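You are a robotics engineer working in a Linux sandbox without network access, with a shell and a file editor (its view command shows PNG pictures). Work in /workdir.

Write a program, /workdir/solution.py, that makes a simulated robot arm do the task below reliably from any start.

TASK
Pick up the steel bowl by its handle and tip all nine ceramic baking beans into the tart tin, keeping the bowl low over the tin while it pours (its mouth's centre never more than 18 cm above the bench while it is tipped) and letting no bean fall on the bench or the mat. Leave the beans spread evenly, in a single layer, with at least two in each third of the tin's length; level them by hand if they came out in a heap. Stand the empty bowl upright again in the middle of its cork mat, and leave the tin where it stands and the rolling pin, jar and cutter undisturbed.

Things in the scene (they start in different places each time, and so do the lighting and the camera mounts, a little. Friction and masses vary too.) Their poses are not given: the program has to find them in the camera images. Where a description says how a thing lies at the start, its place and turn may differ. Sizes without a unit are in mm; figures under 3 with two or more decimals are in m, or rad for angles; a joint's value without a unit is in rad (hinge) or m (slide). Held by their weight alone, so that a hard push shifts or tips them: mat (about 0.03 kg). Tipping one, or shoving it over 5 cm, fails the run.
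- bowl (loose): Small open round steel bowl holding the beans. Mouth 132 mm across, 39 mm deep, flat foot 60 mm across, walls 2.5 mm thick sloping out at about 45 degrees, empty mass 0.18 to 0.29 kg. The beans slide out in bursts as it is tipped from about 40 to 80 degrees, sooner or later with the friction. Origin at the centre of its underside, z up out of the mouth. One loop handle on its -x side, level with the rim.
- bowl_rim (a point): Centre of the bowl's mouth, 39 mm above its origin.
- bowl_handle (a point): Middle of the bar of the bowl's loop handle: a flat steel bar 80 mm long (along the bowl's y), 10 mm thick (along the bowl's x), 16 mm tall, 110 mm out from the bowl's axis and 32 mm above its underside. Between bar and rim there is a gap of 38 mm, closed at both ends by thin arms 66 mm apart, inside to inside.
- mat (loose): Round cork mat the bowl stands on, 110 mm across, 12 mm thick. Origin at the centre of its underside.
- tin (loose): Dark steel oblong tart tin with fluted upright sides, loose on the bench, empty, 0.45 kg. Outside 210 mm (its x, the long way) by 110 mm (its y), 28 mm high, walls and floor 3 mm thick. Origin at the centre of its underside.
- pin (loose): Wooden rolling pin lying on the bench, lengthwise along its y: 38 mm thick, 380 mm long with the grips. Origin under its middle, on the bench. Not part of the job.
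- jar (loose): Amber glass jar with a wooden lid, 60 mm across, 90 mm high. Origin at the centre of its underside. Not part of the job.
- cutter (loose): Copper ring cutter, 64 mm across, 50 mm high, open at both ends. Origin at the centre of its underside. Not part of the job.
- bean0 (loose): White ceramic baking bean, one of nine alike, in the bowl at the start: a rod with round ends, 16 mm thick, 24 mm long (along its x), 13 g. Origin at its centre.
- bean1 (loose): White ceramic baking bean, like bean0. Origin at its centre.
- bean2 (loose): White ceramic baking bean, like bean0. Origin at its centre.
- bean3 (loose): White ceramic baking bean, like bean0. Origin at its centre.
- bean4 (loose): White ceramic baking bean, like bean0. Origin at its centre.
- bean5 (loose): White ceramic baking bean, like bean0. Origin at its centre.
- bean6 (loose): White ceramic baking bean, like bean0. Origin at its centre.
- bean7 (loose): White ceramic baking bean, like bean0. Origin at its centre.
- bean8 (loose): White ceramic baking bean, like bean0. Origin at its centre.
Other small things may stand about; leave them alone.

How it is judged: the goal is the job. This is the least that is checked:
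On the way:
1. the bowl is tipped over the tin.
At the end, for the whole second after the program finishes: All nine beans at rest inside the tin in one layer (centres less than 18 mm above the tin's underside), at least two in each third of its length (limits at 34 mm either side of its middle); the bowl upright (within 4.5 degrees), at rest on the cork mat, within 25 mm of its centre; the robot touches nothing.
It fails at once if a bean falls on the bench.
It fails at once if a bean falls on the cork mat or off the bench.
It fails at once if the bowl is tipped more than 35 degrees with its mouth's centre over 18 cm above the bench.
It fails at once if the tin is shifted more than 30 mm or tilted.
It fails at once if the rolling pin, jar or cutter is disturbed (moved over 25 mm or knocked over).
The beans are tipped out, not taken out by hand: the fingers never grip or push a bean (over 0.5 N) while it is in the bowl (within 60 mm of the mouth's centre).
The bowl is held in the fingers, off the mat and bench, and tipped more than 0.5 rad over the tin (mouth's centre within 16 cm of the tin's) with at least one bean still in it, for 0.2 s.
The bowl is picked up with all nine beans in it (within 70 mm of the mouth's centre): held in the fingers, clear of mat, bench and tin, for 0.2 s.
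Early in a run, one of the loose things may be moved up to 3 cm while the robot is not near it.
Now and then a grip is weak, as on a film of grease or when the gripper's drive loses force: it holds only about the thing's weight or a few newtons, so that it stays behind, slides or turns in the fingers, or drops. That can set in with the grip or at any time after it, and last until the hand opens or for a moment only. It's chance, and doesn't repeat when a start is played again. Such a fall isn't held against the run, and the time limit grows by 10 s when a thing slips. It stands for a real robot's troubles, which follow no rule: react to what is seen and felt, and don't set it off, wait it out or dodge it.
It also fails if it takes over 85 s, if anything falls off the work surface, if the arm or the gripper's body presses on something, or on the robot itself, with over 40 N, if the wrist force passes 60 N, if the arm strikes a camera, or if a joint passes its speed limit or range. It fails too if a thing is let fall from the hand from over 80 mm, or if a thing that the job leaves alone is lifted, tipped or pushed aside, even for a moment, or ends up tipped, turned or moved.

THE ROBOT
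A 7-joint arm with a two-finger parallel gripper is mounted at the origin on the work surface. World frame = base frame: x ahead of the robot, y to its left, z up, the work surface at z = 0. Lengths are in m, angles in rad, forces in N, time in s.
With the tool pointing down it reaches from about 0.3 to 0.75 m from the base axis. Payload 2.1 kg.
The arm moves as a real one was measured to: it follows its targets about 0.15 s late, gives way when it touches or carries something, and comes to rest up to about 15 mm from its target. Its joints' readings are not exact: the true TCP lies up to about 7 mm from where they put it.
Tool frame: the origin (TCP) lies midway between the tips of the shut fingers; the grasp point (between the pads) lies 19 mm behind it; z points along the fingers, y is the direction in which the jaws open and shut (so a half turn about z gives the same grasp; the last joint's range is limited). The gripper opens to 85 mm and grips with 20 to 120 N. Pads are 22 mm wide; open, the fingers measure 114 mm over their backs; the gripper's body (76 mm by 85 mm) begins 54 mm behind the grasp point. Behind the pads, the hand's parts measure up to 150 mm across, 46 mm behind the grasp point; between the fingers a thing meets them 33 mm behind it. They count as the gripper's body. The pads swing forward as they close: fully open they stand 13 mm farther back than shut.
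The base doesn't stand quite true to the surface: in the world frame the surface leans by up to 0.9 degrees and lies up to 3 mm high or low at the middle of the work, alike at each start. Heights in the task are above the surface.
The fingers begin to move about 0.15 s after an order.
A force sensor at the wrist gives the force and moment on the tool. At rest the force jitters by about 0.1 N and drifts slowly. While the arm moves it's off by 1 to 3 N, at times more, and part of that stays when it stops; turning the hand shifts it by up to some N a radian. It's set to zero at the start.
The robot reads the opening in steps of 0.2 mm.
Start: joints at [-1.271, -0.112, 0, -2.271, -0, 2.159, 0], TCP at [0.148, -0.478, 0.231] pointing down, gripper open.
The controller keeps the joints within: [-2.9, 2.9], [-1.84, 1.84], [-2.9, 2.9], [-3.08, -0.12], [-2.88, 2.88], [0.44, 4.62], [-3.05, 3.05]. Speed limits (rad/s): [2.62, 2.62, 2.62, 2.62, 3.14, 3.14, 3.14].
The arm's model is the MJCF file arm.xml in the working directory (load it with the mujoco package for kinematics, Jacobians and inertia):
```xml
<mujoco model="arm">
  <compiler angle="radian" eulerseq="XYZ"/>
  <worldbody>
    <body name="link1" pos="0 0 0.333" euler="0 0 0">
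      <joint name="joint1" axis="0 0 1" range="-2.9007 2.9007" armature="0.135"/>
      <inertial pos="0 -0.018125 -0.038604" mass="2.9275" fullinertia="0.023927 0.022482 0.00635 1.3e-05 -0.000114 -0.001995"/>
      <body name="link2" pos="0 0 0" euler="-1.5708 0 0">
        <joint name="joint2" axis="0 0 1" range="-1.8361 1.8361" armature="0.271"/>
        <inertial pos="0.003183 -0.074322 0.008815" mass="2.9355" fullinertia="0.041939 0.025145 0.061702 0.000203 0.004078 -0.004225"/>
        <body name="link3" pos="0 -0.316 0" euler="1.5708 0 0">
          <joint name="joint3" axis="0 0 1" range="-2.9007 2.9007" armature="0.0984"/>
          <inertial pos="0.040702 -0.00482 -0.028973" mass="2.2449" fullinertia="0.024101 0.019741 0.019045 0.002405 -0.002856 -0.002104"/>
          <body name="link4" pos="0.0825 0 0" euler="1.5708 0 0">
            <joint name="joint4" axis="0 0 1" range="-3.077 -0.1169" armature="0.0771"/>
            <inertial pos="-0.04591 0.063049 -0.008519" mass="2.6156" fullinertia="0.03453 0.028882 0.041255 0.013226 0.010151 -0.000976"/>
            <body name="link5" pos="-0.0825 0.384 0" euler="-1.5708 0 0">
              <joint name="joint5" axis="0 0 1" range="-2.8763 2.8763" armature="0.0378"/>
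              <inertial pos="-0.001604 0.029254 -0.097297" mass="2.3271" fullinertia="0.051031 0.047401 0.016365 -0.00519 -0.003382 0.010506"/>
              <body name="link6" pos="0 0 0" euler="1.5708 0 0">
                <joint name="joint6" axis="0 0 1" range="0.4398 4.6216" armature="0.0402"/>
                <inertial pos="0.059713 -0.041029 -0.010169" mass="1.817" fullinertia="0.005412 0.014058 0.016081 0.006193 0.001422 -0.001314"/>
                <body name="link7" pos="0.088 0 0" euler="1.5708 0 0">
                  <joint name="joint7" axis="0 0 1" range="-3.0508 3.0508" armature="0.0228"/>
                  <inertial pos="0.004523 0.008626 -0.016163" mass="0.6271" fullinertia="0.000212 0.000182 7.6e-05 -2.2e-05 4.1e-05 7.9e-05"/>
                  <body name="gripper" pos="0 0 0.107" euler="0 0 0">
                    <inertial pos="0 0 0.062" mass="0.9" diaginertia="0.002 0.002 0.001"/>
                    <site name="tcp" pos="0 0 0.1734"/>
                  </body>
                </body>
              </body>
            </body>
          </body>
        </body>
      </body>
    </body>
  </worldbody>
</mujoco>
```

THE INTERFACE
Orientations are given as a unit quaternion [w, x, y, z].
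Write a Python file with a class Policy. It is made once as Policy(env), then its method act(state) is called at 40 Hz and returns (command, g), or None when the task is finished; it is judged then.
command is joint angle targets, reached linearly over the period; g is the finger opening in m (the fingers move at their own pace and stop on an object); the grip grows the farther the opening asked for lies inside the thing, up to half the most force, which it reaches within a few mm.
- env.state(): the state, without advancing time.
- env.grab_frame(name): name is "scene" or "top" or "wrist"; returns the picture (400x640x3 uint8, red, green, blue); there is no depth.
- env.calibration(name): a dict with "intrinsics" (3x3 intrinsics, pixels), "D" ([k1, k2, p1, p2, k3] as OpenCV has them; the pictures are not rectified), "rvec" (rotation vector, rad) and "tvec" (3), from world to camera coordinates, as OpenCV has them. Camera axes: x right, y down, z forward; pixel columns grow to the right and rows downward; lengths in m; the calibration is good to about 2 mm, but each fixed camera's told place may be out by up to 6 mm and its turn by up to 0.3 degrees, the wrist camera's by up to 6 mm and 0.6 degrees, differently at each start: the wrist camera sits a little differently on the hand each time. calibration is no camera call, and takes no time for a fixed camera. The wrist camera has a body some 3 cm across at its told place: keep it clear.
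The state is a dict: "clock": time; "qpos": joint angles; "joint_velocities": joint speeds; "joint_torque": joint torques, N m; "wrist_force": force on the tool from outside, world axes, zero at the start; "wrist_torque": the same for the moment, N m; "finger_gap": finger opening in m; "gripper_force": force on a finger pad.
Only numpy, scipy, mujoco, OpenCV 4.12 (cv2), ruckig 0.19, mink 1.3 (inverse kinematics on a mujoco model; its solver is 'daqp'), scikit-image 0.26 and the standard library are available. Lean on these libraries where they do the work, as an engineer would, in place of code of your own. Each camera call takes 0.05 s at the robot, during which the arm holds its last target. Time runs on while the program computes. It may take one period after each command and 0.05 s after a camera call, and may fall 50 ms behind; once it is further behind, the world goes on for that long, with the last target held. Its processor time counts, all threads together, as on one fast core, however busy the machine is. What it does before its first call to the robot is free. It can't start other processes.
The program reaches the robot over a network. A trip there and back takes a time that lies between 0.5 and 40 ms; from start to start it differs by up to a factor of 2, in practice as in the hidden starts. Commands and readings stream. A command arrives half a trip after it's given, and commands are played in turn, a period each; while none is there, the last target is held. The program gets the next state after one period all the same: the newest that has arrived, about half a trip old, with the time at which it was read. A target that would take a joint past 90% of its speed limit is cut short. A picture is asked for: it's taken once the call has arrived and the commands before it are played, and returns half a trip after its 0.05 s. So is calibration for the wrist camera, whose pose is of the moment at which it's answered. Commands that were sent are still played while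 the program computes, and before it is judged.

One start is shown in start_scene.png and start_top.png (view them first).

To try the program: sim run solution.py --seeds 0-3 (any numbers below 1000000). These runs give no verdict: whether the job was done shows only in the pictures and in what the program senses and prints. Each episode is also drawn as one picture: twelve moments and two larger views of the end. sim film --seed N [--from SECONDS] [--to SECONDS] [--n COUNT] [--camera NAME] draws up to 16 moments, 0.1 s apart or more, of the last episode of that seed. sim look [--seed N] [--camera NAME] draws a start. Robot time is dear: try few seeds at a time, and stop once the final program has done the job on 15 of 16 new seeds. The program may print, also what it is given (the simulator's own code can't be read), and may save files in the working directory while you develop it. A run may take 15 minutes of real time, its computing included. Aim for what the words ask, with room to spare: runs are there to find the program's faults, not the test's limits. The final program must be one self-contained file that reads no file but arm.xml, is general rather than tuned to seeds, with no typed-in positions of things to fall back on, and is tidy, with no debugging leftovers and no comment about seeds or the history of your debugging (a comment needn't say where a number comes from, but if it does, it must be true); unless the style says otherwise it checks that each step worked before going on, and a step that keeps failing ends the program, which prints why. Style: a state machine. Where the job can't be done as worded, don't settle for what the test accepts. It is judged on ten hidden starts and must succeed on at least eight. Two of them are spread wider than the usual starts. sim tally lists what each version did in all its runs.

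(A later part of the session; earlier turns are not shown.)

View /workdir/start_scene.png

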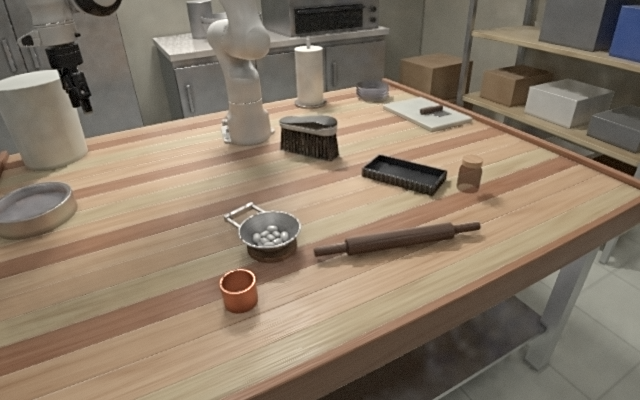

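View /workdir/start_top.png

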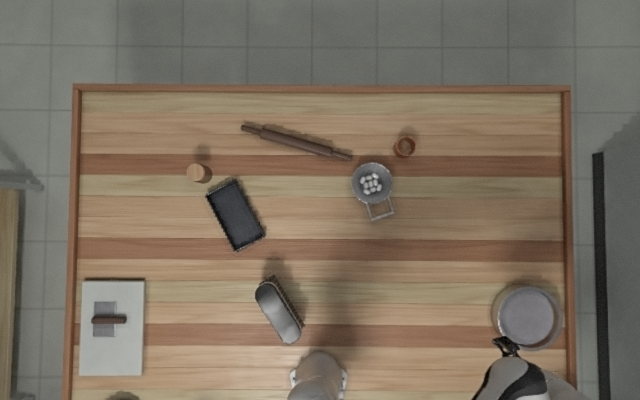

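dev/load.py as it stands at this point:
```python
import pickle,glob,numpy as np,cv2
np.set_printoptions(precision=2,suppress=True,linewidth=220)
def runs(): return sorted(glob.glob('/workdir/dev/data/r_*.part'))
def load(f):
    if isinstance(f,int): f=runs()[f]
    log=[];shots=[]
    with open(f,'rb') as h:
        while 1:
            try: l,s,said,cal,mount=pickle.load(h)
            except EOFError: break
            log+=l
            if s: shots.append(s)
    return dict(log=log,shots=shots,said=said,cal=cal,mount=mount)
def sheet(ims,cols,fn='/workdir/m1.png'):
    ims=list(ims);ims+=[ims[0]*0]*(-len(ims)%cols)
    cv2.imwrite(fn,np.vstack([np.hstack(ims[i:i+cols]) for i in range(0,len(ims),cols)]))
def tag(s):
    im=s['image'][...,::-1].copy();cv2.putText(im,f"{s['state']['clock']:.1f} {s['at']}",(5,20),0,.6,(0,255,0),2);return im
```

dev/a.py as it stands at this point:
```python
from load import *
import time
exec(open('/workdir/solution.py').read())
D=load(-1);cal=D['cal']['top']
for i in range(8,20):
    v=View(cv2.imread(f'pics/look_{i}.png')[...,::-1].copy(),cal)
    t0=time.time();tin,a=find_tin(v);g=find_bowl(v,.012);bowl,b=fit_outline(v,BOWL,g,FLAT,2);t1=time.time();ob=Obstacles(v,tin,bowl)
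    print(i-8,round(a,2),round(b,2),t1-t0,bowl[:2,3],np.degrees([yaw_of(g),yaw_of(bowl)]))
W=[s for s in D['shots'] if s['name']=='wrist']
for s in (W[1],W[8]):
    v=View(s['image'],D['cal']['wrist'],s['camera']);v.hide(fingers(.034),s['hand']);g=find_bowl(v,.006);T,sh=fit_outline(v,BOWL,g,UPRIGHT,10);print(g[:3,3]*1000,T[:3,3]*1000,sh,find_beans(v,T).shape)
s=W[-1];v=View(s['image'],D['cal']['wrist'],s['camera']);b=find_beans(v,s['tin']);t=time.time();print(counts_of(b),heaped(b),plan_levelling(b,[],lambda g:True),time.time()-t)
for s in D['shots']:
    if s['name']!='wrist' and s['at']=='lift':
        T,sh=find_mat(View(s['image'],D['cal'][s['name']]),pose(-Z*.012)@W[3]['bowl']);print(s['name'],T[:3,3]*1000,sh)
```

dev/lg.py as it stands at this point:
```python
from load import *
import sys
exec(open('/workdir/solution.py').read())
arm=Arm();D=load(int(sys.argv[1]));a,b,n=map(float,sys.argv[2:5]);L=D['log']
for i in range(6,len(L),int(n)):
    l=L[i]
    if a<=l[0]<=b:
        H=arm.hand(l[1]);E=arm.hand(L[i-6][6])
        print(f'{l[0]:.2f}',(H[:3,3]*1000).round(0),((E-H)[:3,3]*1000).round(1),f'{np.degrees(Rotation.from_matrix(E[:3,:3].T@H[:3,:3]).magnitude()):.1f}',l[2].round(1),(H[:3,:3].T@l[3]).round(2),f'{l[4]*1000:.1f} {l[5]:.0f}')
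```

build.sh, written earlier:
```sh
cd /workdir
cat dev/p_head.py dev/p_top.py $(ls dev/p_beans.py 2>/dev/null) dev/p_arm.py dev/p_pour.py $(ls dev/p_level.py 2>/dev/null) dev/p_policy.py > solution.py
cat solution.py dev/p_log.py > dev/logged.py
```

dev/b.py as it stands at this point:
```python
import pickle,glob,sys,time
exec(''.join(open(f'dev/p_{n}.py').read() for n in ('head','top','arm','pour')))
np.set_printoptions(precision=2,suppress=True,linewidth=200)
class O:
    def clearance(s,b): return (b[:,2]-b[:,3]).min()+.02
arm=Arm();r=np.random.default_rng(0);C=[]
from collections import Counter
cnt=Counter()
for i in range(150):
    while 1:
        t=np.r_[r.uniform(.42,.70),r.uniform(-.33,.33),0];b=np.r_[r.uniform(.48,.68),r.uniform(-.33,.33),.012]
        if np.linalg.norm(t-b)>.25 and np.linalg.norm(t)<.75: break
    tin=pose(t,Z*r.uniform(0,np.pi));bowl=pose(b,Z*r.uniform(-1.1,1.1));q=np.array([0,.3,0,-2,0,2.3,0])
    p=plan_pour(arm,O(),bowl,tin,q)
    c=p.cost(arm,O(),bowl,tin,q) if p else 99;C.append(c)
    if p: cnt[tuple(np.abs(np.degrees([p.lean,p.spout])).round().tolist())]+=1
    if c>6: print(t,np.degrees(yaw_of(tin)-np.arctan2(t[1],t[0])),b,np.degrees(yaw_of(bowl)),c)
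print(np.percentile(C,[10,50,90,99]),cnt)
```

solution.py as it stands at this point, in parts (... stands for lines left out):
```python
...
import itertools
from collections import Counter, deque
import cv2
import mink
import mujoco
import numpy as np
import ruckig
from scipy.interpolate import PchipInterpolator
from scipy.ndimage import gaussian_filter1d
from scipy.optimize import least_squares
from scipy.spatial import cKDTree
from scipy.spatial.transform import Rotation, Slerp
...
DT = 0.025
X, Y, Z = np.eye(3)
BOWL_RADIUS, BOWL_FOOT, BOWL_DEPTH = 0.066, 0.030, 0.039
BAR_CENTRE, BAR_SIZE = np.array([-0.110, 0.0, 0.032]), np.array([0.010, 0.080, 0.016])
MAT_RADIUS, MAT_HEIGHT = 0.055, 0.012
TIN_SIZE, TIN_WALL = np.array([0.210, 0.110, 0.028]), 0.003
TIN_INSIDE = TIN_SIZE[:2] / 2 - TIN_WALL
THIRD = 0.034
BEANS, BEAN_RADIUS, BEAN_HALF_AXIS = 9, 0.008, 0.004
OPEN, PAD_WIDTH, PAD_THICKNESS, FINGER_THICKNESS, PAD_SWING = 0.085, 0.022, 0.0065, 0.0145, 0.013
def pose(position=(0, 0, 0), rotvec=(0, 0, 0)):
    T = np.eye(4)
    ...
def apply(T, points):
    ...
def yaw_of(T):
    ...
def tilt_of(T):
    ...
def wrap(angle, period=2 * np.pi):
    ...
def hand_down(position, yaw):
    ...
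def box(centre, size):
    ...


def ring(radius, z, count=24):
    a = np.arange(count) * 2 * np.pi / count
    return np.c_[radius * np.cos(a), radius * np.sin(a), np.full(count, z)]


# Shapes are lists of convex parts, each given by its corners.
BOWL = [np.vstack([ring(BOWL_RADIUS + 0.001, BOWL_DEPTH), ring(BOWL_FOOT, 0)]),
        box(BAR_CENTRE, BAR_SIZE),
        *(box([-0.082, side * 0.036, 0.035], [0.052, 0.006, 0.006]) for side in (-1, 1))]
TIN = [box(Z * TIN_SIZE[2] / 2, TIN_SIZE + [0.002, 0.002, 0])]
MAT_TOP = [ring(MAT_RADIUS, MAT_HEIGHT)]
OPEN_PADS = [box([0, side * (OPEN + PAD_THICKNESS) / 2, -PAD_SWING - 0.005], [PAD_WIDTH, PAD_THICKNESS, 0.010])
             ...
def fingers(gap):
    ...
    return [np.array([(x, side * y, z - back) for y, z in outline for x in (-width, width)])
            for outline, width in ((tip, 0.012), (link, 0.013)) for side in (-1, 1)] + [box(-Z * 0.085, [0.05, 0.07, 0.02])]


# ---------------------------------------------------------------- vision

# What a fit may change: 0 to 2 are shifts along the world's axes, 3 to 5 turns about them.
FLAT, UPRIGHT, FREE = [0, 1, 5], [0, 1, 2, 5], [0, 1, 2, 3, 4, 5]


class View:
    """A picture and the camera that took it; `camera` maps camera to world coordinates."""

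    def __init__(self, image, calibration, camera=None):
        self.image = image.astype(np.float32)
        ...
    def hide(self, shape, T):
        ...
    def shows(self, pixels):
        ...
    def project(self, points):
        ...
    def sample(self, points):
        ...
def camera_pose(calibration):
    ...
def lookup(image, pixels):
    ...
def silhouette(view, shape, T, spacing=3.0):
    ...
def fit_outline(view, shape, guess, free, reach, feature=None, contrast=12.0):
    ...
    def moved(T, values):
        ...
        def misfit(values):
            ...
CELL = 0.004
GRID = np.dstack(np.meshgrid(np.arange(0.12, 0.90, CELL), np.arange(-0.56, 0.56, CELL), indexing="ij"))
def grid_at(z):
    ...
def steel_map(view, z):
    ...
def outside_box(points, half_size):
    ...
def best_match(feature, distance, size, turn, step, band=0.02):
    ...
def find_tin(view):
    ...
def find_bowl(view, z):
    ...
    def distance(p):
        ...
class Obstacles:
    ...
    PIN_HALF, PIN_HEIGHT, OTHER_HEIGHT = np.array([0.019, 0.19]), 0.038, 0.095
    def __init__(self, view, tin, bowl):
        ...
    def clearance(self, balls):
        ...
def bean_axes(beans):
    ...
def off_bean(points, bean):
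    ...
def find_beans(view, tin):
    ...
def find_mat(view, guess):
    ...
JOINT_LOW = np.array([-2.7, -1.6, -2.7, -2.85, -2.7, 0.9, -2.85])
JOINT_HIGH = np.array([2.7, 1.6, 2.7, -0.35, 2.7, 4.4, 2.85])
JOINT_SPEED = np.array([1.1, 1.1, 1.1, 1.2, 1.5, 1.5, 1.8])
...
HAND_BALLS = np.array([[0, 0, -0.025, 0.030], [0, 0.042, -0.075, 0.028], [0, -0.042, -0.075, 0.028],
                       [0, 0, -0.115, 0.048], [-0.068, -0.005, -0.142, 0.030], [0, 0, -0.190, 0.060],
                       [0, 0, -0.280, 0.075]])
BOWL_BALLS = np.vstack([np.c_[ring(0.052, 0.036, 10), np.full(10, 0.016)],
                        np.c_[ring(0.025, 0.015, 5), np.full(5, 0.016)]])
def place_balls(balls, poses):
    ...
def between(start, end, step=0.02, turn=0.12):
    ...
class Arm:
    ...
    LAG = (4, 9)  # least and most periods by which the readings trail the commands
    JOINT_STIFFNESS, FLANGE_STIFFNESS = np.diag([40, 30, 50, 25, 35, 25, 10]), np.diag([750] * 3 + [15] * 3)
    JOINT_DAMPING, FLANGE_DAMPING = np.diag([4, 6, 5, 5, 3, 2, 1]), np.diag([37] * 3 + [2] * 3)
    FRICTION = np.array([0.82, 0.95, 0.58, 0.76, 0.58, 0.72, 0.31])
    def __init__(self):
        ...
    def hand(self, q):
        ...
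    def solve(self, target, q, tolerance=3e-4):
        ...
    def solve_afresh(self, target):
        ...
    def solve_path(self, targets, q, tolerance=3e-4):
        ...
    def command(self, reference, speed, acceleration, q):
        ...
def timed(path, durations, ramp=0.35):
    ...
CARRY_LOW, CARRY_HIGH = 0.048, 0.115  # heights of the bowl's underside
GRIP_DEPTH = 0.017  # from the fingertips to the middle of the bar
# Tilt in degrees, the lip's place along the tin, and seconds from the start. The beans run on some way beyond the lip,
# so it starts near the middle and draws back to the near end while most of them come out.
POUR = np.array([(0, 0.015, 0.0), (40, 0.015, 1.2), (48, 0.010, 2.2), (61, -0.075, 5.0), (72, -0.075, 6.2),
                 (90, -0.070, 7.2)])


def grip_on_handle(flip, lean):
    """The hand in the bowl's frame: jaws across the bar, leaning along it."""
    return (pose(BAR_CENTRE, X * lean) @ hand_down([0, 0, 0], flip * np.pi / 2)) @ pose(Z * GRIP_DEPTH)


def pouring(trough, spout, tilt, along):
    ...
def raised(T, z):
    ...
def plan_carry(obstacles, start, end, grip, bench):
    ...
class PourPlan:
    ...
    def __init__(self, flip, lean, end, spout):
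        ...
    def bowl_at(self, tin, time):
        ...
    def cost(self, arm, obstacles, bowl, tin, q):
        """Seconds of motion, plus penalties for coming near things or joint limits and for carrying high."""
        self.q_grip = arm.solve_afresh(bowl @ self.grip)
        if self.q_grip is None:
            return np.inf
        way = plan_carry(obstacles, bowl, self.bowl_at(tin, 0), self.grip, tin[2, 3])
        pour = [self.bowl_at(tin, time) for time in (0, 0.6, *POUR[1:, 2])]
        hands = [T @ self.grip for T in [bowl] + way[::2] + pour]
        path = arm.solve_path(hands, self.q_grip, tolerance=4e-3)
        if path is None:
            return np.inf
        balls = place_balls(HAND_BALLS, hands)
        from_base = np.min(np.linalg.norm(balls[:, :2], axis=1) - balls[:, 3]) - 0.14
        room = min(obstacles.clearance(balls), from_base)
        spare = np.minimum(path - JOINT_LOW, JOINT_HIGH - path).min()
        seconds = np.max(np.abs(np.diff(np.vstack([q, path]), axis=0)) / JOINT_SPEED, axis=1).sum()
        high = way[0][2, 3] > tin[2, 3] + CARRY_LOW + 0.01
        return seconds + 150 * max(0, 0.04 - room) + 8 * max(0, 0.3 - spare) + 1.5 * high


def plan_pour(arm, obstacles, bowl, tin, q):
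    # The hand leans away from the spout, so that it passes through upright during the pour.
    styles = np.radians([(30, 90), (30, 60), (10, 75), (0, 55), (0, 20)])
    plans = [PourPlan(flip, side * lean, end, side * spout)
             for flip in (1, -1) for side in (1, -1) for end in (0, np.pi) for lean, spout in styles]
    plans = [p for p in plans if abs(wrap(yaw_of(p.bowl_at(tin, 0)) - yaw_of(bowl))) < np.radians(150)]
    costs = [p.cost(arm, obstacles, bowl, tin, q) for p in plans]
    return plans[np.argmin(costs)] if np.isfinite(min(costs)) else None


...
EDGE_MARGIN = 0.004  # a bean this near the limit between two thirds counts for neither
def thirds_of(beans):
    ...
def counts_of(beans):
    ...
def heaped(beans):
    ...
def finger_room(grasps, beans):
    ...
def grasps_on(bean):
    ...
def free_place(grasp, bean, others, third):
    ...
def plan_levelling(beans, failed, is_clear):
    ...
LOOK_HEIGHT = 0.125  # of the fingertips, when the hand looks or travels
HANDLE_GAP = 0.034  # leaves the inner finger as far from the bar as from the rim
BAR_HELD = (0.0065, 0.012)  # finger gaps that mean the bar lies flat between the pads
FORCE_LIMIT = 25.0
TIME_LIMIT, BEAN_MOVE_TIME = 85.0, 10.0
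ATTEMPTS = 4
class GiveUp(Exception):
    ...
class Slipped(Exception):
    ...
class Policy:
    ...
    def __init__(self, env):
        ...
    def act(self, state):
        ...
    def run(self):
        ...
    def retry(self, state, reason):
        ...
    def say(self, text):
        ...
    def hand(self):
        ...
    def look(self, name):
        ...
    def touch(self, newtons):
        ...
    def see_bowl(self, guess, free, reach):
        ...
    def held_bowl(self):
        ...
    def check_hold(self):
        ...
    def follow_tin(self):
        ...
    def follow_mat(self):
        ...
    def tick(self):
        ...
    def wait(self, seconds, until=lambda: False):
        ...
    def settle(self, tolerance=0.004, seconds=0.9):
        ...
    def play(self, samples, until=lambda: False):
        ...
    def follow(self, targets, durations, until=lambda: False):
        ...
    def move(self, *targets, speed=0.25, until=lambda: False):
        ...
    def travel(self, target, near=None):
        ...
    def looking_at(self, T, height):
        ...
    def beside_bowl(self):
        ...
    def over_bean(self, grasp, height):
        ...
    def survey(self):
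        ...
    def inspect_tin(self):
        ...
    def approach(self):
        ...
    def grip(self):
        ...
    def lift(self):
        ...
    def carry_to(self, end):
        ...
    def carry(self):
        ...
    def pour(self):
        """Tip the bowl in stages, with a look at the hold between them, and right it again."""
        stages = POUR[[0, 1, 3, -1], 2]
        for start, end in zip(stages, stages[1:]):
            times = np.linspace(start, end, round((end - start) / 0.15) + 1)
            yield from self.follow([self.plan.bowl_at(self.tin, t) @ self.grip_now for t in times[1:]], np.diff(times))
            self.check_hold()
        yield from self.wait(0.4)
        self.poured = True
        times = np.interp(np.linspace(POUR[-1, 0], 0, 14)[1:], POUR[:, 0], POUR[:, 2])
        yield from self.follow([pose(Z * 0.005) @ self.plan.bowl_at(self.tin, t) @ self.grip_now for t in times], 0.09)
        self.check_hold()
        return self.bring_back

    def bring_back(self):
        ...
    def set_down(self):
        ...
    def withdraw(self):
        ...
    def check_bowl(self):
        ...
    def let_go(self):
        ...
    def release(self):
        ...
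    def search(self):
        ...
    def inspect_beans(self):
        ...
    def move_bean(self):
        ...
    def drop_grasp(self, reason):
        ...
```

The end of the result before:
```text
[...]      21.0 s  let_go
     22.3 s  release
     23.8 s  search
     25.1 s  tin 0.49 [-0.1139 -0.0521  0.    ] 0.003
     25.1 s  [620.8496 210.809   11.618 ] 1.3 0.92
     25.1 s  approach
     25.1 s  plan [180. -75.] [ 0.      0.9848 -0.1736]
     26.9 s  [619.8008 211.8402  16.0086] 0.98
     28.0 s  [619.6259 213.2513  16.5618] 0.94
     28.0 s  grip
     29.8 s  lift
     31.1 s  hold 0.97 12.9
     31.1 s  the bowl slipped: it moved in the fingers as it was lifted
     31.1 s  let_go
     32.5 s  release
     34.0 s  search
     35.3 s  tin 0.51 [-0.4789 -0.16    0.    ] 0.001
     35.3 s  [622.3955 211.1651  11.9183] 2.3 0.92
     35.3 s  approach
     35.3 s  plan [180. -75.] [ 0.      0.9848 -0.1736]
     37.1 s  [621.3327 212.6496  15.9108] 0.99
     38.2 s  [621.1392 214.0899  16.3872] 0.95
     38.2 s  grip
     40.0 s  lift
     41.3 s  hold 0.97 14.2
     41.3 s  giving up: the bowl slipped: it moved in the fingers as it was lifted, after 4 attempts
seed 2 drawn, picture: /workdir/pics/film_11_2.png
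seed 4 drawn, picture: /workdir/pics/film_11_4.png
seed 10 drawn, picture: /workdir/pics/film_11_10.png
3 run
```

```bash
cd /workdir; cat > dev/a.py <<'E'
from load import *
exec(open('/workdir/solution.py').read())
ims=[]
def ov(im,v,T,c):
    for u in v.project(apply(T,silhouette(v,BOWL,T)[0])): cv2.circle(im,u.astype(int).tolist(),1,c,-1)
for k,ix in ((-1,(2,3,4)),(-2,(6,7,8))):
    D=load(k);W=[s for s in D['shots'] if s['name']=='wrist']
    for i in ix:
        s=W[i];im=tag(s);v=View(s['image'],D['cal']['wrist'],s['camera']);v.hide(fingers(s['state']['finger_gap']),s['hand'])
        g=s['hand']@np.linalg.inv(s['grip']) if s['at']=='lift' else s['bowl']
        if s['at']=='search': g=find_bowl(v,.01)
        T,sh=fit_outline(v,BOWL,g,FREE,12);ov(im,v,g,(0,0,255));ov(im,v,T,(0,255,0));ims.append(im)
        d=np.linalg.inv(g)@T
        print(s['at'],T[:3,3]*1000,np.degrees(Rotation.from_matrix(T[:3,:3]).as_rotvec()),'bar',(apply(d,BAR_CENTRE)-BAR_CENTRE)*1000,np.degrees(Rotation.from_matrix(d[:3,:3]).as_rotvec()),s['state']['finger_gap'],s['state']['qpos'])
sheet(ims,3)
E
python dev/a.py; python dev/lg.py -1 7.5 10 4
```

View /workdir/m1.png

```text
[ 562.1204 -309.5028   24.6467] 0.90 [ 563.96 -311.07   20.81] [ -2.12  -2.16 -46.69] bar [  1.54 -10.19   3.5 ] [-1.07 -2.74 -0.52] 0.034008 [-0.16  0.46 -0.08 -1.93 -0.43  2.03 -0.7 ]
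lift [ 562.45 -313.09   40.48] [ -2.09   0.22 -47.74] bar [ 0.56 -1.29 -8.15] [-1.85 -0.3  -0.15] 0.008736 [-0.18  0.45 -0.1  -1.99 -0.47  2.1  -0.7 ]
search [ 561.18 -311.05   15.71] [  0.38   0.45 -48.55] bar [ 0.38 -1.34  6.77] [0.15 0.55 1.45] 0.034008 [-0.43  0.39 -0.   -1.68 -0.01  2.06 -1.16]
[618.4585 210.2437  16.2732] 0.97 [619.21 211.82  15.3 ] [-0.93 -1.61 -6.44] bar [-1.19  1.78  0.49] [-0.83 -1.66  0.45] 0.034008 [ 0.51  0.35 -0.04 -2.09 -0.18  2.33 -0.84]
lift [622.99 216.58  52.18] [ 5.57 -6.11 -5.22] bar [ 0.75  0.92 -7.63] [ 6.06 -5.67  0.83] 0.008736 [ 0.5   0.37 -0.04 -2.1  -0.19  2.37 -0.86]
search [620.85 210.82  11.61] [-1.3   0.2  -6.04] bar [1.05 1.61 1.85] [-1.31  0.14 -1.04] 0.034008 [ 0.41  0.45 -0.   -1.58 -0.01  2.03 -1.06]
7.59 [ 487. -229.   54.] [ 0.9  0.1 -0.4] 0.3 [0.  0.2 0.4] [ 0.02  0.58 -0.02] 34.0 0
7.69 [ 485. -231.   47.] [ 0.7 -0.   0.5] 0.2 [-0.5  0.2 -0.4] [ 0.02  0.59 -0.02] 34.0 0
7.79 [ 483. -232.   43.] [ 0.4 -0.2  0.9] 0.2 [-0.5  0.6 -0.4] [ 0.02  0.59 -0.03] 34.0 0
7.89 [ 483. -233.   41.] [-0.  -0.4  0.8] 0.2 [-0.3 -0.1 -0.4] [ 0.    0.59 -0.02] 34.0 0
7.99 [ 483. -233.   40.] [-0.1 -0.6  0.3] 0.2 [-0.2  0.3  0.2] [-0.    0.6  -0.02] 34.0 0
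8.09 [ 483. -233.   40.] [-0.1 -0.6  0.2] 0.2 [-0.2  0.4  0.3] [ 0.01  0.6  -0.02] 34.0 0
8.19 [ 483. -233.   40.] [-0.2 -0.6  0.2] 0.2 [ 0.   0.4 -0.3] [ 0.02  0.59 -0.02] 34.0 0
8.29 [ 483. -233.   40.] [-0.1 -0.6  0.3] 0.2 [-0.2  0.5 -0.2] [ 0.02  0.6  -0.01] 26.8 0
8.39 [ 483. -233.   40.] [-0.1 -0.6  0.2] 0.2 [-0.1  0.3 -0. ] [ 0.01  0.59 -0.02] 12.0 0
8.49 [ 483. -233.   41.] [-0.4 -0.3 -0.1] 0.1 [-0.7  1.2  2.4] [0.06 0.34 0.12] 8.7 60
8.59 [ 483. -233.   41.] [-0.4 -0.3 -0.1] 0.1 [-0.5  1.1  2. ] [-0.08  0.33  0.15] 8.7 60
8.69 [ 483. -233.   41.] [-0.4 -0.3 -0.1] 0.1 [-0.9  1.1  2.1] [-0.02  0.37  0.12] 8.7 60
8.79 [ 483. -233.   41.] [-0.6 -0.3  0.1] 0.1 [-1.   1.1  1.6] [0.13 0.35 0.14] 8.7 59
8.89 [ 483. -234.   43.] [-1.  -0.   0.7] 0.2 [-0.7  0.2 -1. ] [0.07 0.57 0.05] 8.7 58
8.99 [ 483. -234.   45.] [-1.   0.4  2.8] 0.3 [-0.5  0.4 -3.5] [ 0.29  1.05 -0.18] 8.7 58
9.09 [ 483. -235.   48.] [-0.6  0.8  5.9] 0.4 [-0.3  0.1 -3.7] [ 0.29  1.03 -0.17] 8.7 58
9.19 [ 483. -235.   53.] [-0.3  1.4  7.7] 0.4 [ 0.   0.5 -3.9] [ 0.3   1.02 -0.16] 8.7 58
9.29 [ 483. -236.   57.] [-0.3  1.9  7.5] 0.4 [-0.   0.2 -3.4] [ 0.28  1.   -0.17] 8.7 58
9.39 [ 483. -236.   61.] [-0.6  2.4  5.9] 0.4 [-0.1  0.2 -3.1] [ 0.28  0.99 -0.17] 8.7 58
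9.49 [ 484. -236.   63.] [-1.1  2.4  4.2] 0.4 [-0.2  0.1 -3.3] [ 0.26  1.   -0.15] 8.7 58
9.59 [ 484. -236.   64.] [-1.3  2.1  3.1] 0.4 [-0.3  0.1 -3.4] [ 0.27  1.02 -0.17] 8.7 58
9.83 [ 483. -235.   65.] [-0.8  1.4  2.3] 0.3 [-0.2  0.2 -3.4] [ 0.27  1.   -0.17] 8.7 58
9.93 [ 483. -235.   65.] [-0.7  1.5  2.3] 0.3 [-0.2  0.2 -3.6] [ 0.27  1.02 -0.18] 8.7 58
```

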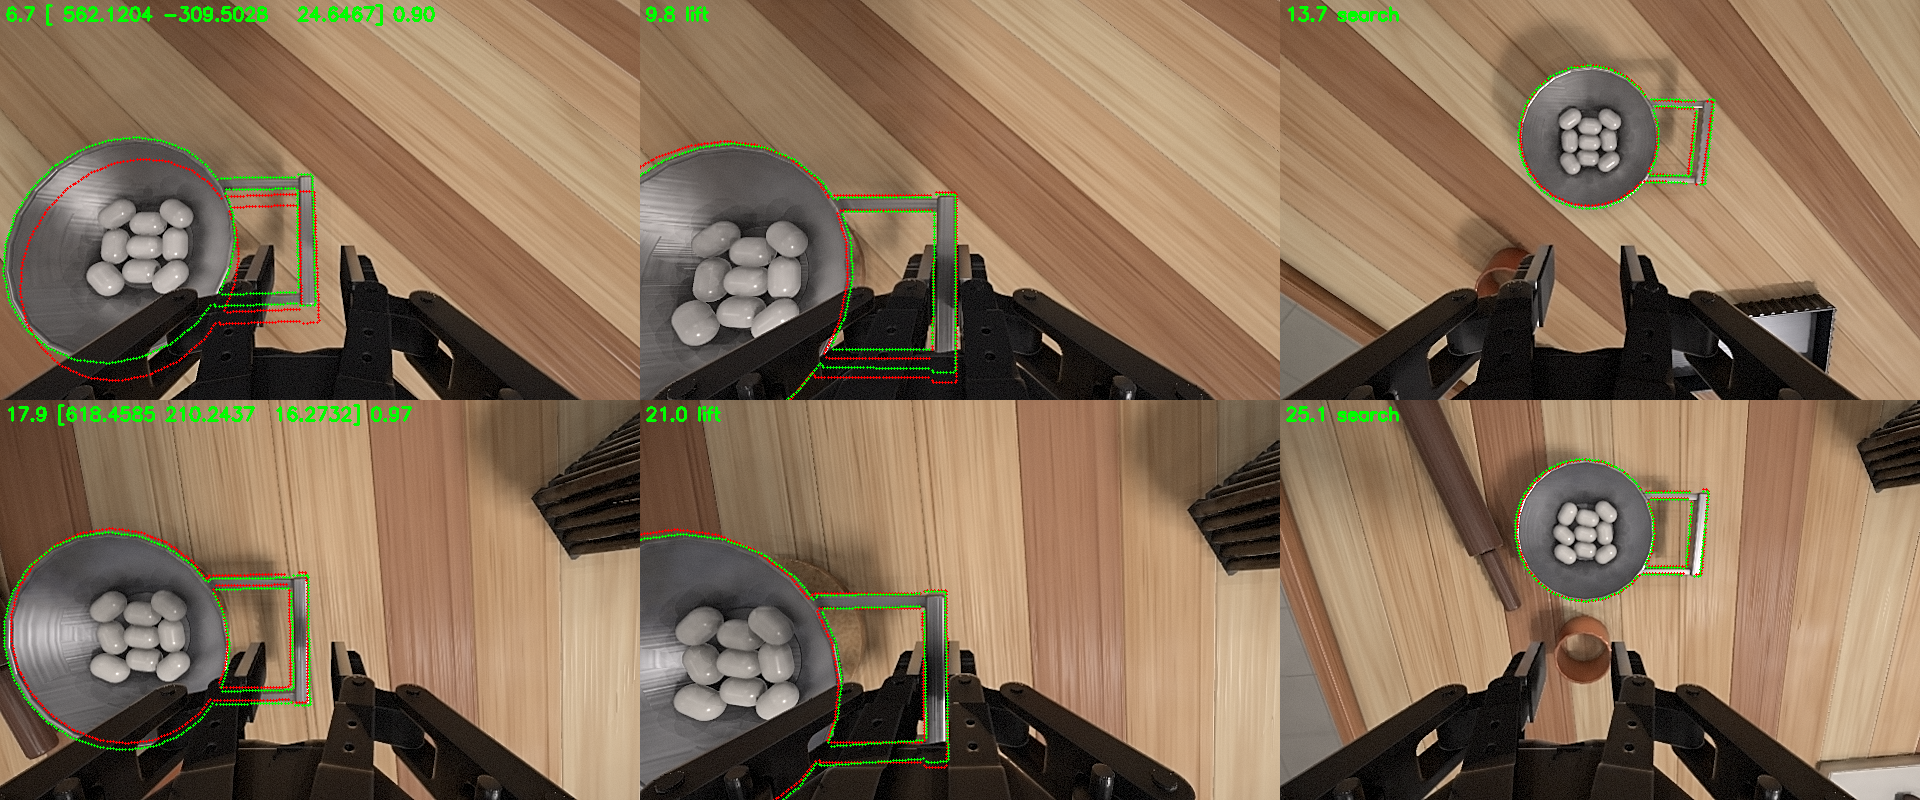

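```bash
cd /workdir; cat > dev/a.py <<'E'
from load import *
exec(open('/workdir/solution.py').read())
ims=[]
for k,ix in ((-1,(1,2)),(-2,(6,7))):
    D=load(k);W=[s for s in D['shots'] if s['name']=='wrist']
    for i in ix:
        s=W[i];v=View(s['image'],D['cal']['wrist'],s['camera']);v.hide(fingers(s['state']['finger_gap']),s['hand'])
        g=s['hand']@np.linalg.inv(s['grip']) if s['at']=='lift' else s['bowl']
        T,sh=fit_outline(v,BOWL,g,UPRIGHT,22);im=cv2.resize(s['image'][...,::-1],None,fx=3,fy=3,interpolation=cv2.INTER_CUBIC)
        for u in v.project(apply(T,silhouette(v,BOWL,T)[0])): cv2.circle(im,(u*3+1.5).astype(int).tolist(),1,(0,255,0),-1)
        ims.append(im[240:1000,0:1000])
sheet(ims,2)
E
python dev/a.py
```

View /workdir/m1.png

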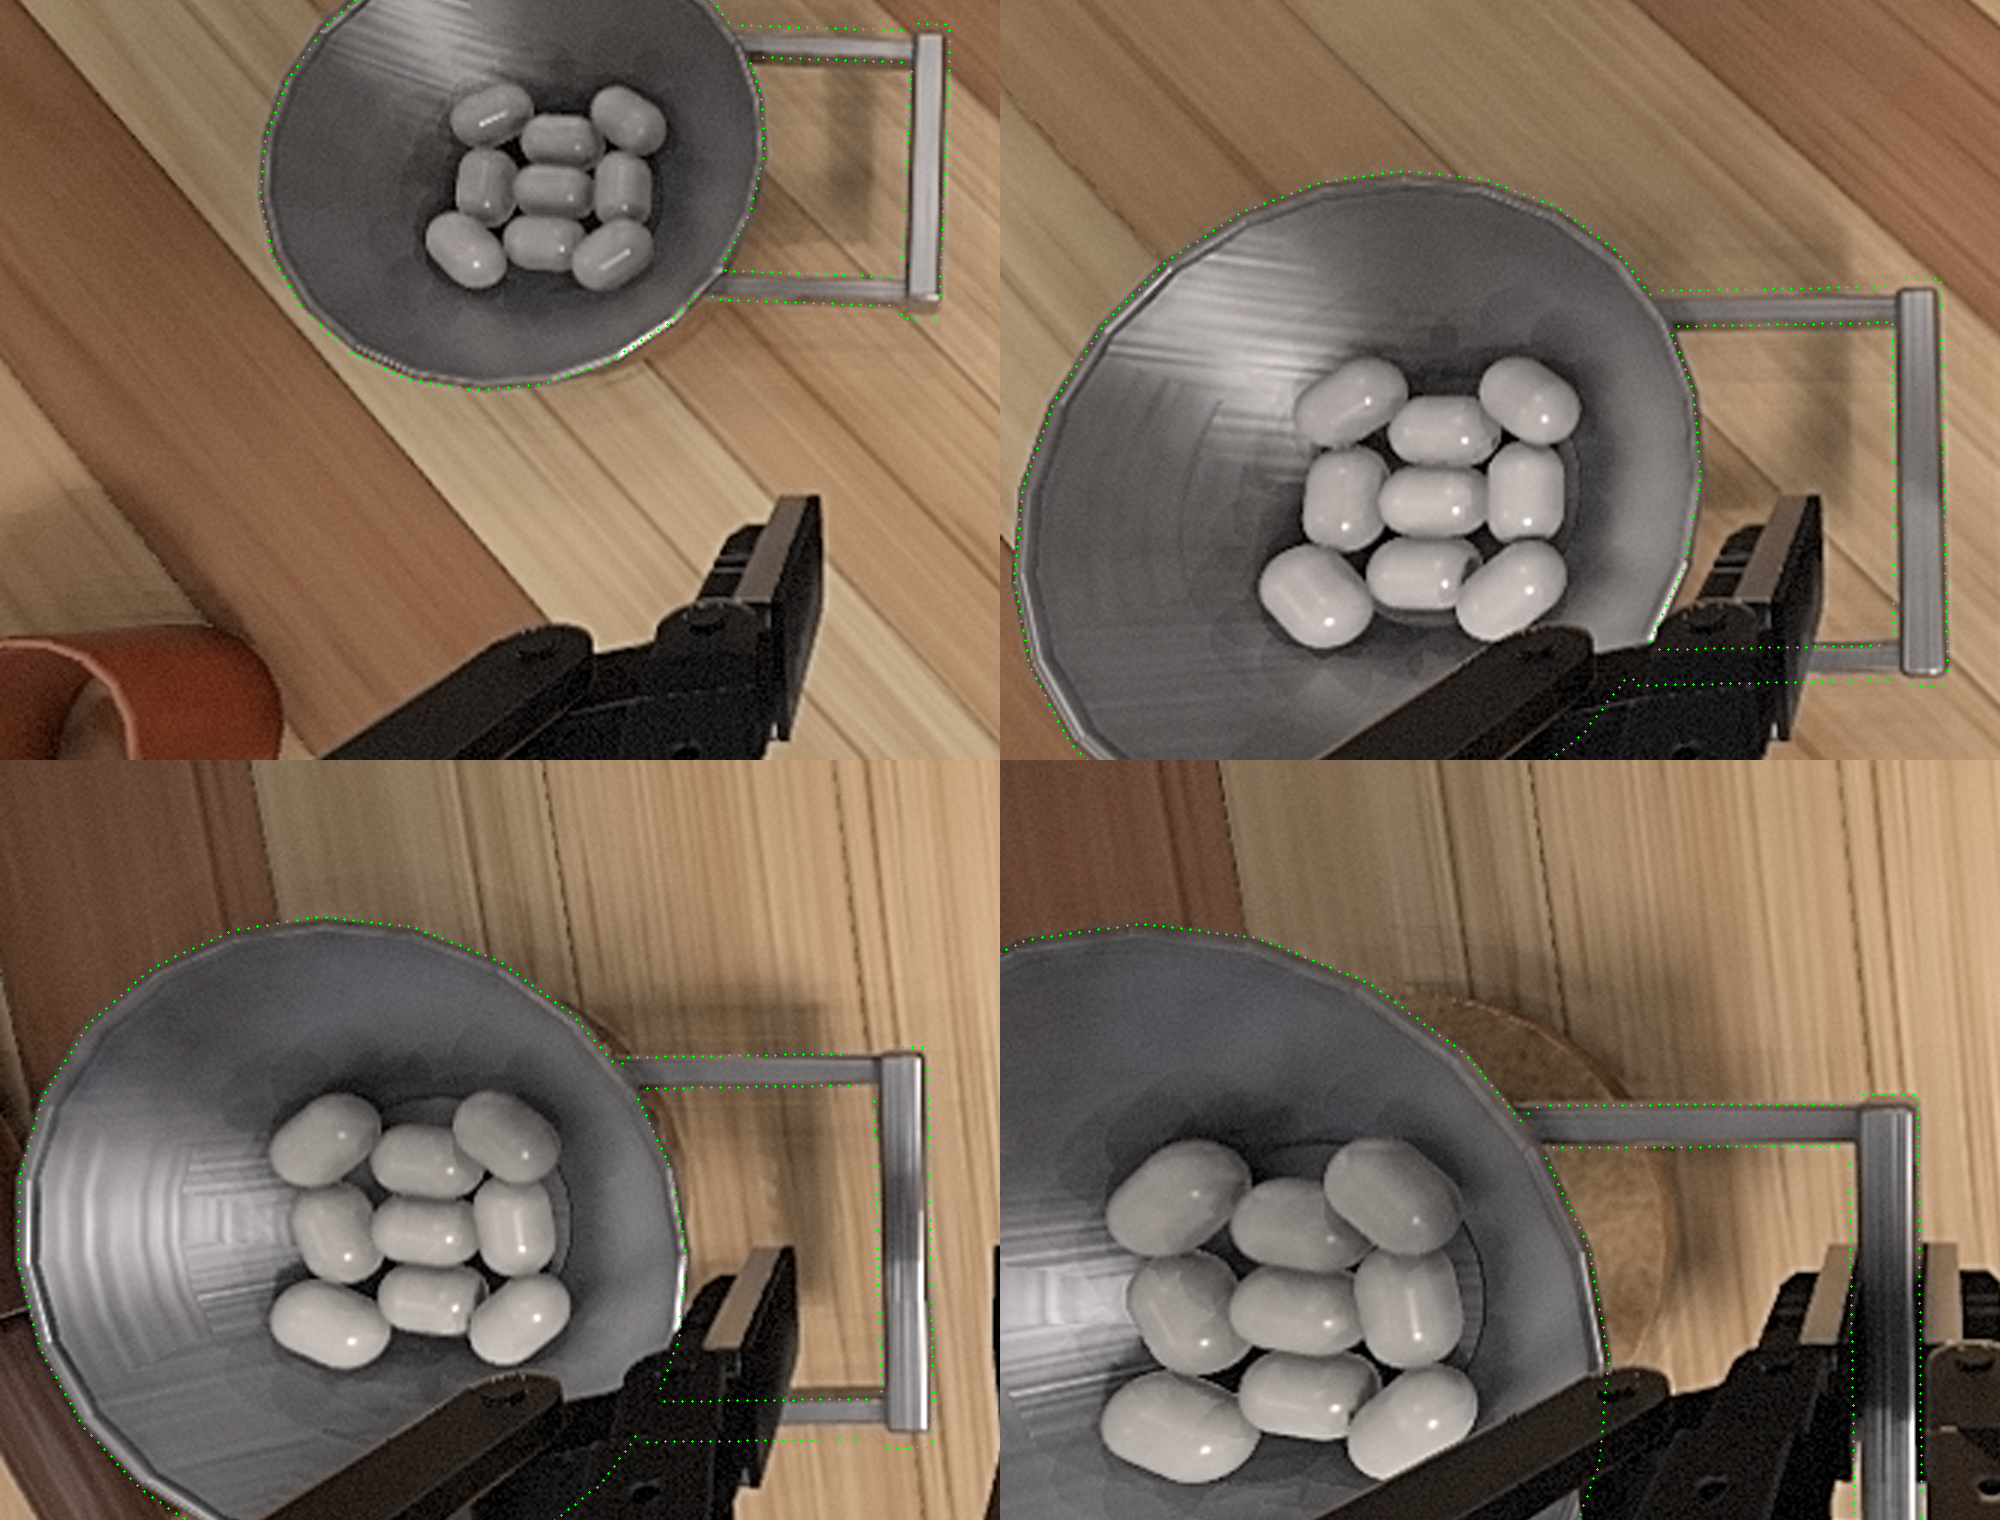

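```bash
cd /workdir; cat > dev/shape.py <<'E'
from load import *
exec(open('/workdir/solution.py').read())
def shape(p):
    r,z,t,bw,bl,bh,ay,aw,az,ah=p/1000
    return [np.vstack([ring(r,z,20),ring(r-t,z+t,20),ring(r-t,z-t,20),ring(.03,0,20)]),box(BAR_CENTRE,[bw,bl,bh]),*(box([-.082,s*ay,az],[.052,aw,ah]) for s in(-1,1))]
items=[]
for k in range(2,len(runs())):
    D=load(k)
    for s in D['shots']:
        if s['name']!='wrist' or s['state']['finger_gap']<.03 or s['state']['finger_gap']>.04 or s['bowl'] is None: continue
        v=View(s['image'],D['cal']['wrist'],s['camera']);v.hide(fingers(s['state']['finger_gap']),s['hand'])
        T,sh=fit_outline(v,BOWL,s['bowl'],UPRIGHT,30)
        if sh>.85 and np.linalg.norm(s['hand'][:2,3]-s['bowl'][:2,3])<.25: items.append([v,T,k,s['state']['clock']])
items=items[:26];print(len(items))
p=np.array([68,39,1.2,10,80,15,36,6,34,5.]);p0=p.copy()
for it in range(3):
    S=shape(p);obs=[]
    for item in items:
        v=item[0];T,sh=fit_outline(v,S,item[1],FREE,2);item[1]=T
        pts,n=silhouette(v,S,T);px=v.project(apply(T,pts));off=np.arange(-4,4.1,.25);line=px[:,None]+off[:,None]*n[:,None]
        rise=lookup(v.redness,line+1.5*n[:,None])-lookup(v.redness,line-1.5*n[:,None]);ok=v.shows(px)&(rise.max(1)>20)
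        pk=np.maximum(rise-.8*rise.max(1,keepdims=True),0)[ok];edge=px[ok]+(pk@off/pk.sum(1))[:,None]*n[ok]
        Vs=np.vstack(S);W=np.zeros((ok.sum(),len(Vs)));o=0;segs=[]
        for part in S:
            h=cv2.convexHull(v.project(apply(T,part)).astype(np.float32),returnPoints=False).ravel()+o;segs+=list(zip(h,np.roll(h,-1)));o+=len(part)
        segs=np.array(segs);A=Vs[segs[:,0]];B=Vs[segs[:,1]]-A
        for i,q in enumerate(pts[ok]):
            t=np.clip(((q-A)*B).sum(1)/(B*B).sum(1),0,1);j=np.argmin(np.linalg.norm(A+t[:,None]*B-q,axis=1));W[i,segs[j,0]]=1-t[j];W[i,segs[j,1]]=t[j]
        obs.append((v,T,W,edge,n[ok]))
    def res(x):
        Vs=np.vstack(shape(x[:10]));r=[(x[:10]-p0)*np.array([.1,1,1,.1,8,1,1,.5,.5,.5])]
        for i,(v,T,W,e,n) in enumerate(obs):
            d=x[10+6*i:16+6*i];r.append(((v.project(apply(T@pose(d[:3]/1000,d[3:]/100),W@Vs))-e)*n).sum(1))
        return np.concatenate(r)
    x0=np.r_[p,np.zeros(6*len(obs))];o=least_squares(res,x0,loss='soft_l1',max_nfev=6);p=o.x[:10];print(p,res(x0).std(),o.fun.std())
for v,T,k,t in items:
    U,sh=fit_outline(v,shape(p),raised(T,T[2,3]),UPRIGHT,2);print(k,round(t,1),T[:3,3]*1000,round(np.degrees(tilt_of(T)),1),U[:3,3]*1000,round(sh,2))
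E
time python dev/shape.py
```

```text
24
[66.92 37.86  1.24  9.74 79.92  2.51 36.15  5.78 32.59  1.12] 0.7919558417339063 0.46245967397780796
[66.8  32.79  1.19  9.3  79.45  0.4  36.04  5.85 28.92  0.78] 0.4592454766558991 0.4167040245314301
[66.79 32.73  1.19  9.29 79.35  0.39 36.02  5.84 28.98  0.8 ] 0.4173104650195701 0.4159148458604563
2 4.7 [632.   172.39  14.76] 1.4 [632.18 173.09  14.07] 0.99
2 6.8 [632.62 174.9   17.  ] 1.3 [632.6  174.9   17.02] 0.99
2 31.6 [631.36 174.2   16.35] 1.3 [631.34 174.39  16.26] 1.0
4 4.9 [618.95 213.51  19.78] 1.8 [618.18 214.34  20.94] 0.99
4 14.7 [619.69 209.47  19.88] 2.6 [619.43 210.1   18.66] 1.0
4 16.8 [619.43 209.79  21.88] 2.4 [618.22 210.26  23.3 ] 0.98
4 17.9 [619.28 211.62  21.39] 2.4 [617.81 211.97  23.51] 0.91
4 25.1 [621.37 210.81  19.75] 2.1 [621.12 211.26  18.75] 1.0
4 26.9 [620.84 211.41  21.54] 2.6 [619.54 211.86  23.07] 0.98
4 28.0 [620.9  212.66  21.17] 2.3 [619.4  212.97  23.27] 0.9
4 35.2 [622.82 211.49  19.89] 2.5 [622.53 212.06  18.75] 1.0
4 37.1 [622.41 212.24  21.4 ] 2.7 [621.05 212.66  23.01] 0.98
4 38.2 [622.41 213.45  21.13] 2.4 [620.89 213.82  23.11] 0.89
5 5.1 [ 562.41 -311.36   29.31] 2.9 [ 562.27 -309.05   31.63] 0.96
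5 6.7 [ 563.61 -310.44   27.94] 2.5 [ 563.02 -309.1    30.  ] 0.91
5 13.7 [ 561.19 -311.75   24.07] 1.2 [ 561.22 -311.45   23.41] 1.0
5 15.4 [ 562.47 -314.2    28.95] 2.9 [ 562.27 -312.14   31.09] 0.96
5 16.6 [ 563.58 -313.24   28.11] 2.5 [ 563.02 -311.85   30.2 ] 0.91
5 23.4 [ 560.87 -315.08   24.1 ] 1.1 [ 560.84 -314.87   23.54] 1.0
5 25.2 [ 561.88 -317.54   28.96] 3.0 [ 561.73 -315.43   31.15] 0.95
5 26.7 [ 562.83 -316.78   28.15] 2.5 [ 562.3  -315.41   30.22] 0.91
5 33.5 [ 561.01 -317.85   23.94] 1.2 [ 560.98 -317.61   23.31] 1.0
5 35.2 [ 562.01 -320.6    29.02] 3.1 [ 561.9  -318.44   31.28] 0.95
5 36.8 [ 563.02 -319.68   28.27] 2.5 [ 562.5  -318.27   30.41] 0.93

real	0m31.324s
user	0m44.427s
sys	0m0.814s
```

```bash
cd /workdir; python - <<'E'
s=open('dev/p_head.py').read()
a=s.index('# Shapes are');b=s.index('TIN = [')
s=s[:a]+'''# Shapes are lists of convex parts, each given by its corners. Of the bowl only the faces that look up are given:
# its sides mirror the bench and do not stand out.
BOWL = [np.vstack([ring(BOWL_RADIUS + 0.0008, 0.0403, 20), ring(BOWL_RADIUS - 0.0004, 0.0415, 20)]),
        box(BAR_CENTRE + Z * BAR_SIZE[2] / 2, [0.0094, BAR_SIZE[1], 0.0005]),
        *(box([-0.082, side * 0.036, 0.0366], [0.052, 0.006, 0.001]) for side in (-1, 1))]
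'''+s[b:]
s=s.replace("FLAT, UPRIGHT, FREE = [0, 1, 5], [0, 1, 2, 5], [0, 1, 2, 3, 4, 5]","FLAT, UPRIGHT, FREE = [0, 1, 5], [0, 1, 2, 5], [0, 1, 2, 3, 4, 5]\nBETWEEN_PADS = [0, 2, 4]  # with the tool frame for the world")
open('dev/p_head.py','w').write(s)
s=open('dev/p_pour.py').read()
a=s.index('POUR = ');b=s.index('def grip_on')
s=s[:a]+'''POUR = np.array([(0, 0.080, 0.0), (32, 0.015, 1.0), (42, 0.012, 1.5), (48, 0.010, 2.3), (61, -0.075, 5.1),
                 (72, -0.075, 6.3), (90, -0.070, 7.3)])


'''+s[b:]
s=s.replace("(10, 75), (0, 55), (0, 20)","(15, 90), (10, 70), (0, 50), (0, 20)").replace("(0, 0.6, *POUR","(0, 0.5, *POUR")
open('dev/p_pour.py','w').write(s)
s=open('dev/p_policy.py').read()
s=s.replace("POUR[[0, 1, 3, -1], 2]","POUR[[0, 2, 4, -1], 2]")
open('dev/p_policy.py','w').write(s)
s=open('dev/b.py').read()
s=s.replace("exec(''.join(open(f'dev/p_{n}.py').read() for n in ('head','top','arm','pour')))","exec(open('solution.py').read())").replace("r.uniform(.42,.70)","r.uniform(.38,.72)").replace("<.75","<.76").replace("range(150)","range(250)").replace("[p.lean,p.spout]","[np.arcsin(p.grip[2,0]),p.spout]").replace("c>6","c>7")
open('dev/b.py','w').write(s)
E
sh dev/build.sh; python dev/b.py &
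cat > dev/a.py <<'E'
from load import *
exec(open('/workdir/solution.py').read())
for k in range(2,len(runs())):
    D=load(k)
    for s in D['shots']:
        if s['name']=='wrist' and .007<s['state']['finger_gap']<.012:
            v=View(s['image'],D['cal']['wrist'],D['mount']);v.hide(fingers(s['state']['finger_gap']),np.eye(4));g=np.linalg.inv(s['grip'])
            T,sh=fit_outline(v,BOWL,g,BETWEEN_PADS,12);d=np.linalg.inv(g)@T
            print(k,round(s['state']['clock'],1),s['at'][:8],'bar',(apply(d,BAR_CENTRE)-BAR_CENTRE)*1000,np.degrees(Rotation.from_matrix(d[:3,:3]).as_rotvec()),round(sh,2))
        if s['name']!='wrist' and s['bowl'] is not None and k==2:
            v=View(s['image'],D['cal'][s['name']]);T,sh=fit_outline(v,BOWL,pose([.6326,.1749,.0092]),FLAT,12);print(s['name'],s['at'],T[:3,3]*1000,round(sh,2))
E
python dev/a.py; wait
```

```text
scene inspect_tin [633.23 176.72   9.2 ] 0.73
scene approach [633.26 176.65   9.2 ] 0.75
2 8.8 grip bar [ 0.    1.8  -1.12] [ 1.6  0.  -0. ] 0.96
2 10.3 lift bar [ 0.    1.7  -0.35] [-1.67 -0.    0.  ] 0.97
top lift [632.6 174.9   9.2] 0.0
scene lift [632.6 174.9   9.2] 0.0
2 13.7 lift bar [ 0.    1.89 -1.76] [ 0.21  0.   -0.  ] 0.61
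top pour [632.6 174.9   9.2] 0.0
scene pour [632.6 174.9   9.2] 0.0
2 22.8 pour bar [ 0.    1.9  -0.92] [-0.25 -0.    0.  ] 0.56
2 27.2 put_back bar [ 0.    1.93 -0.57] [-0.18 -0.    0.  ] 0.97
scene put_back [632.5  177.55   9.2 ] 0.86
4 9.1 lift bar [ 0.   -0.92 -6.34] [-1. -0.  0.] 0.78
4 21.0 lift bar [ 0.    0.61 -7.46] [-1.57  0.   -0.  ] 0.96
4 31.1 lift bar [ 0.    0.51 -7.14] [-1.71  0.   -0.  ] 0.96
4 41.3 lift bar [ 0.    0.56 -6.85] [-1.51  0.   -0.  ] 0.96
5 9.8 lift bar [ 0.   -1.45 -8.05] [-1.86 -0.   -0.  ] 0.97
5 19.6 lift bar [ 0.   -1.79 -8.48] [-1.72 -0.   -0.  ] 0.97
5 29.7 lift bar [ 0.   -1.3  -8.04] [-1.81 -0.   -0.  ] 0.97
5 39.8 lift bar [ 0.   -1.25 -8.12] [-1.86 -0.   -0.  ] 0.97
[0.69 0.29 0.  ] -0.5339589166974225 [ 0.64 -0.25  0.01] 14.65235572951616 99
[0.7  0.28 0.  ] -9.967129179567785 [0.56 0.02 0.01] -57.0097288760809 99
[1.97 2.69 3.96 5.41] Counter({(30.0, 60.0): 96, (30.0, 90.0): 78, (15.0, 90.0): 25, (10.0, 70.0): 18, (0.0, 50.0): 16, (0.0, 20.0): 15})
```

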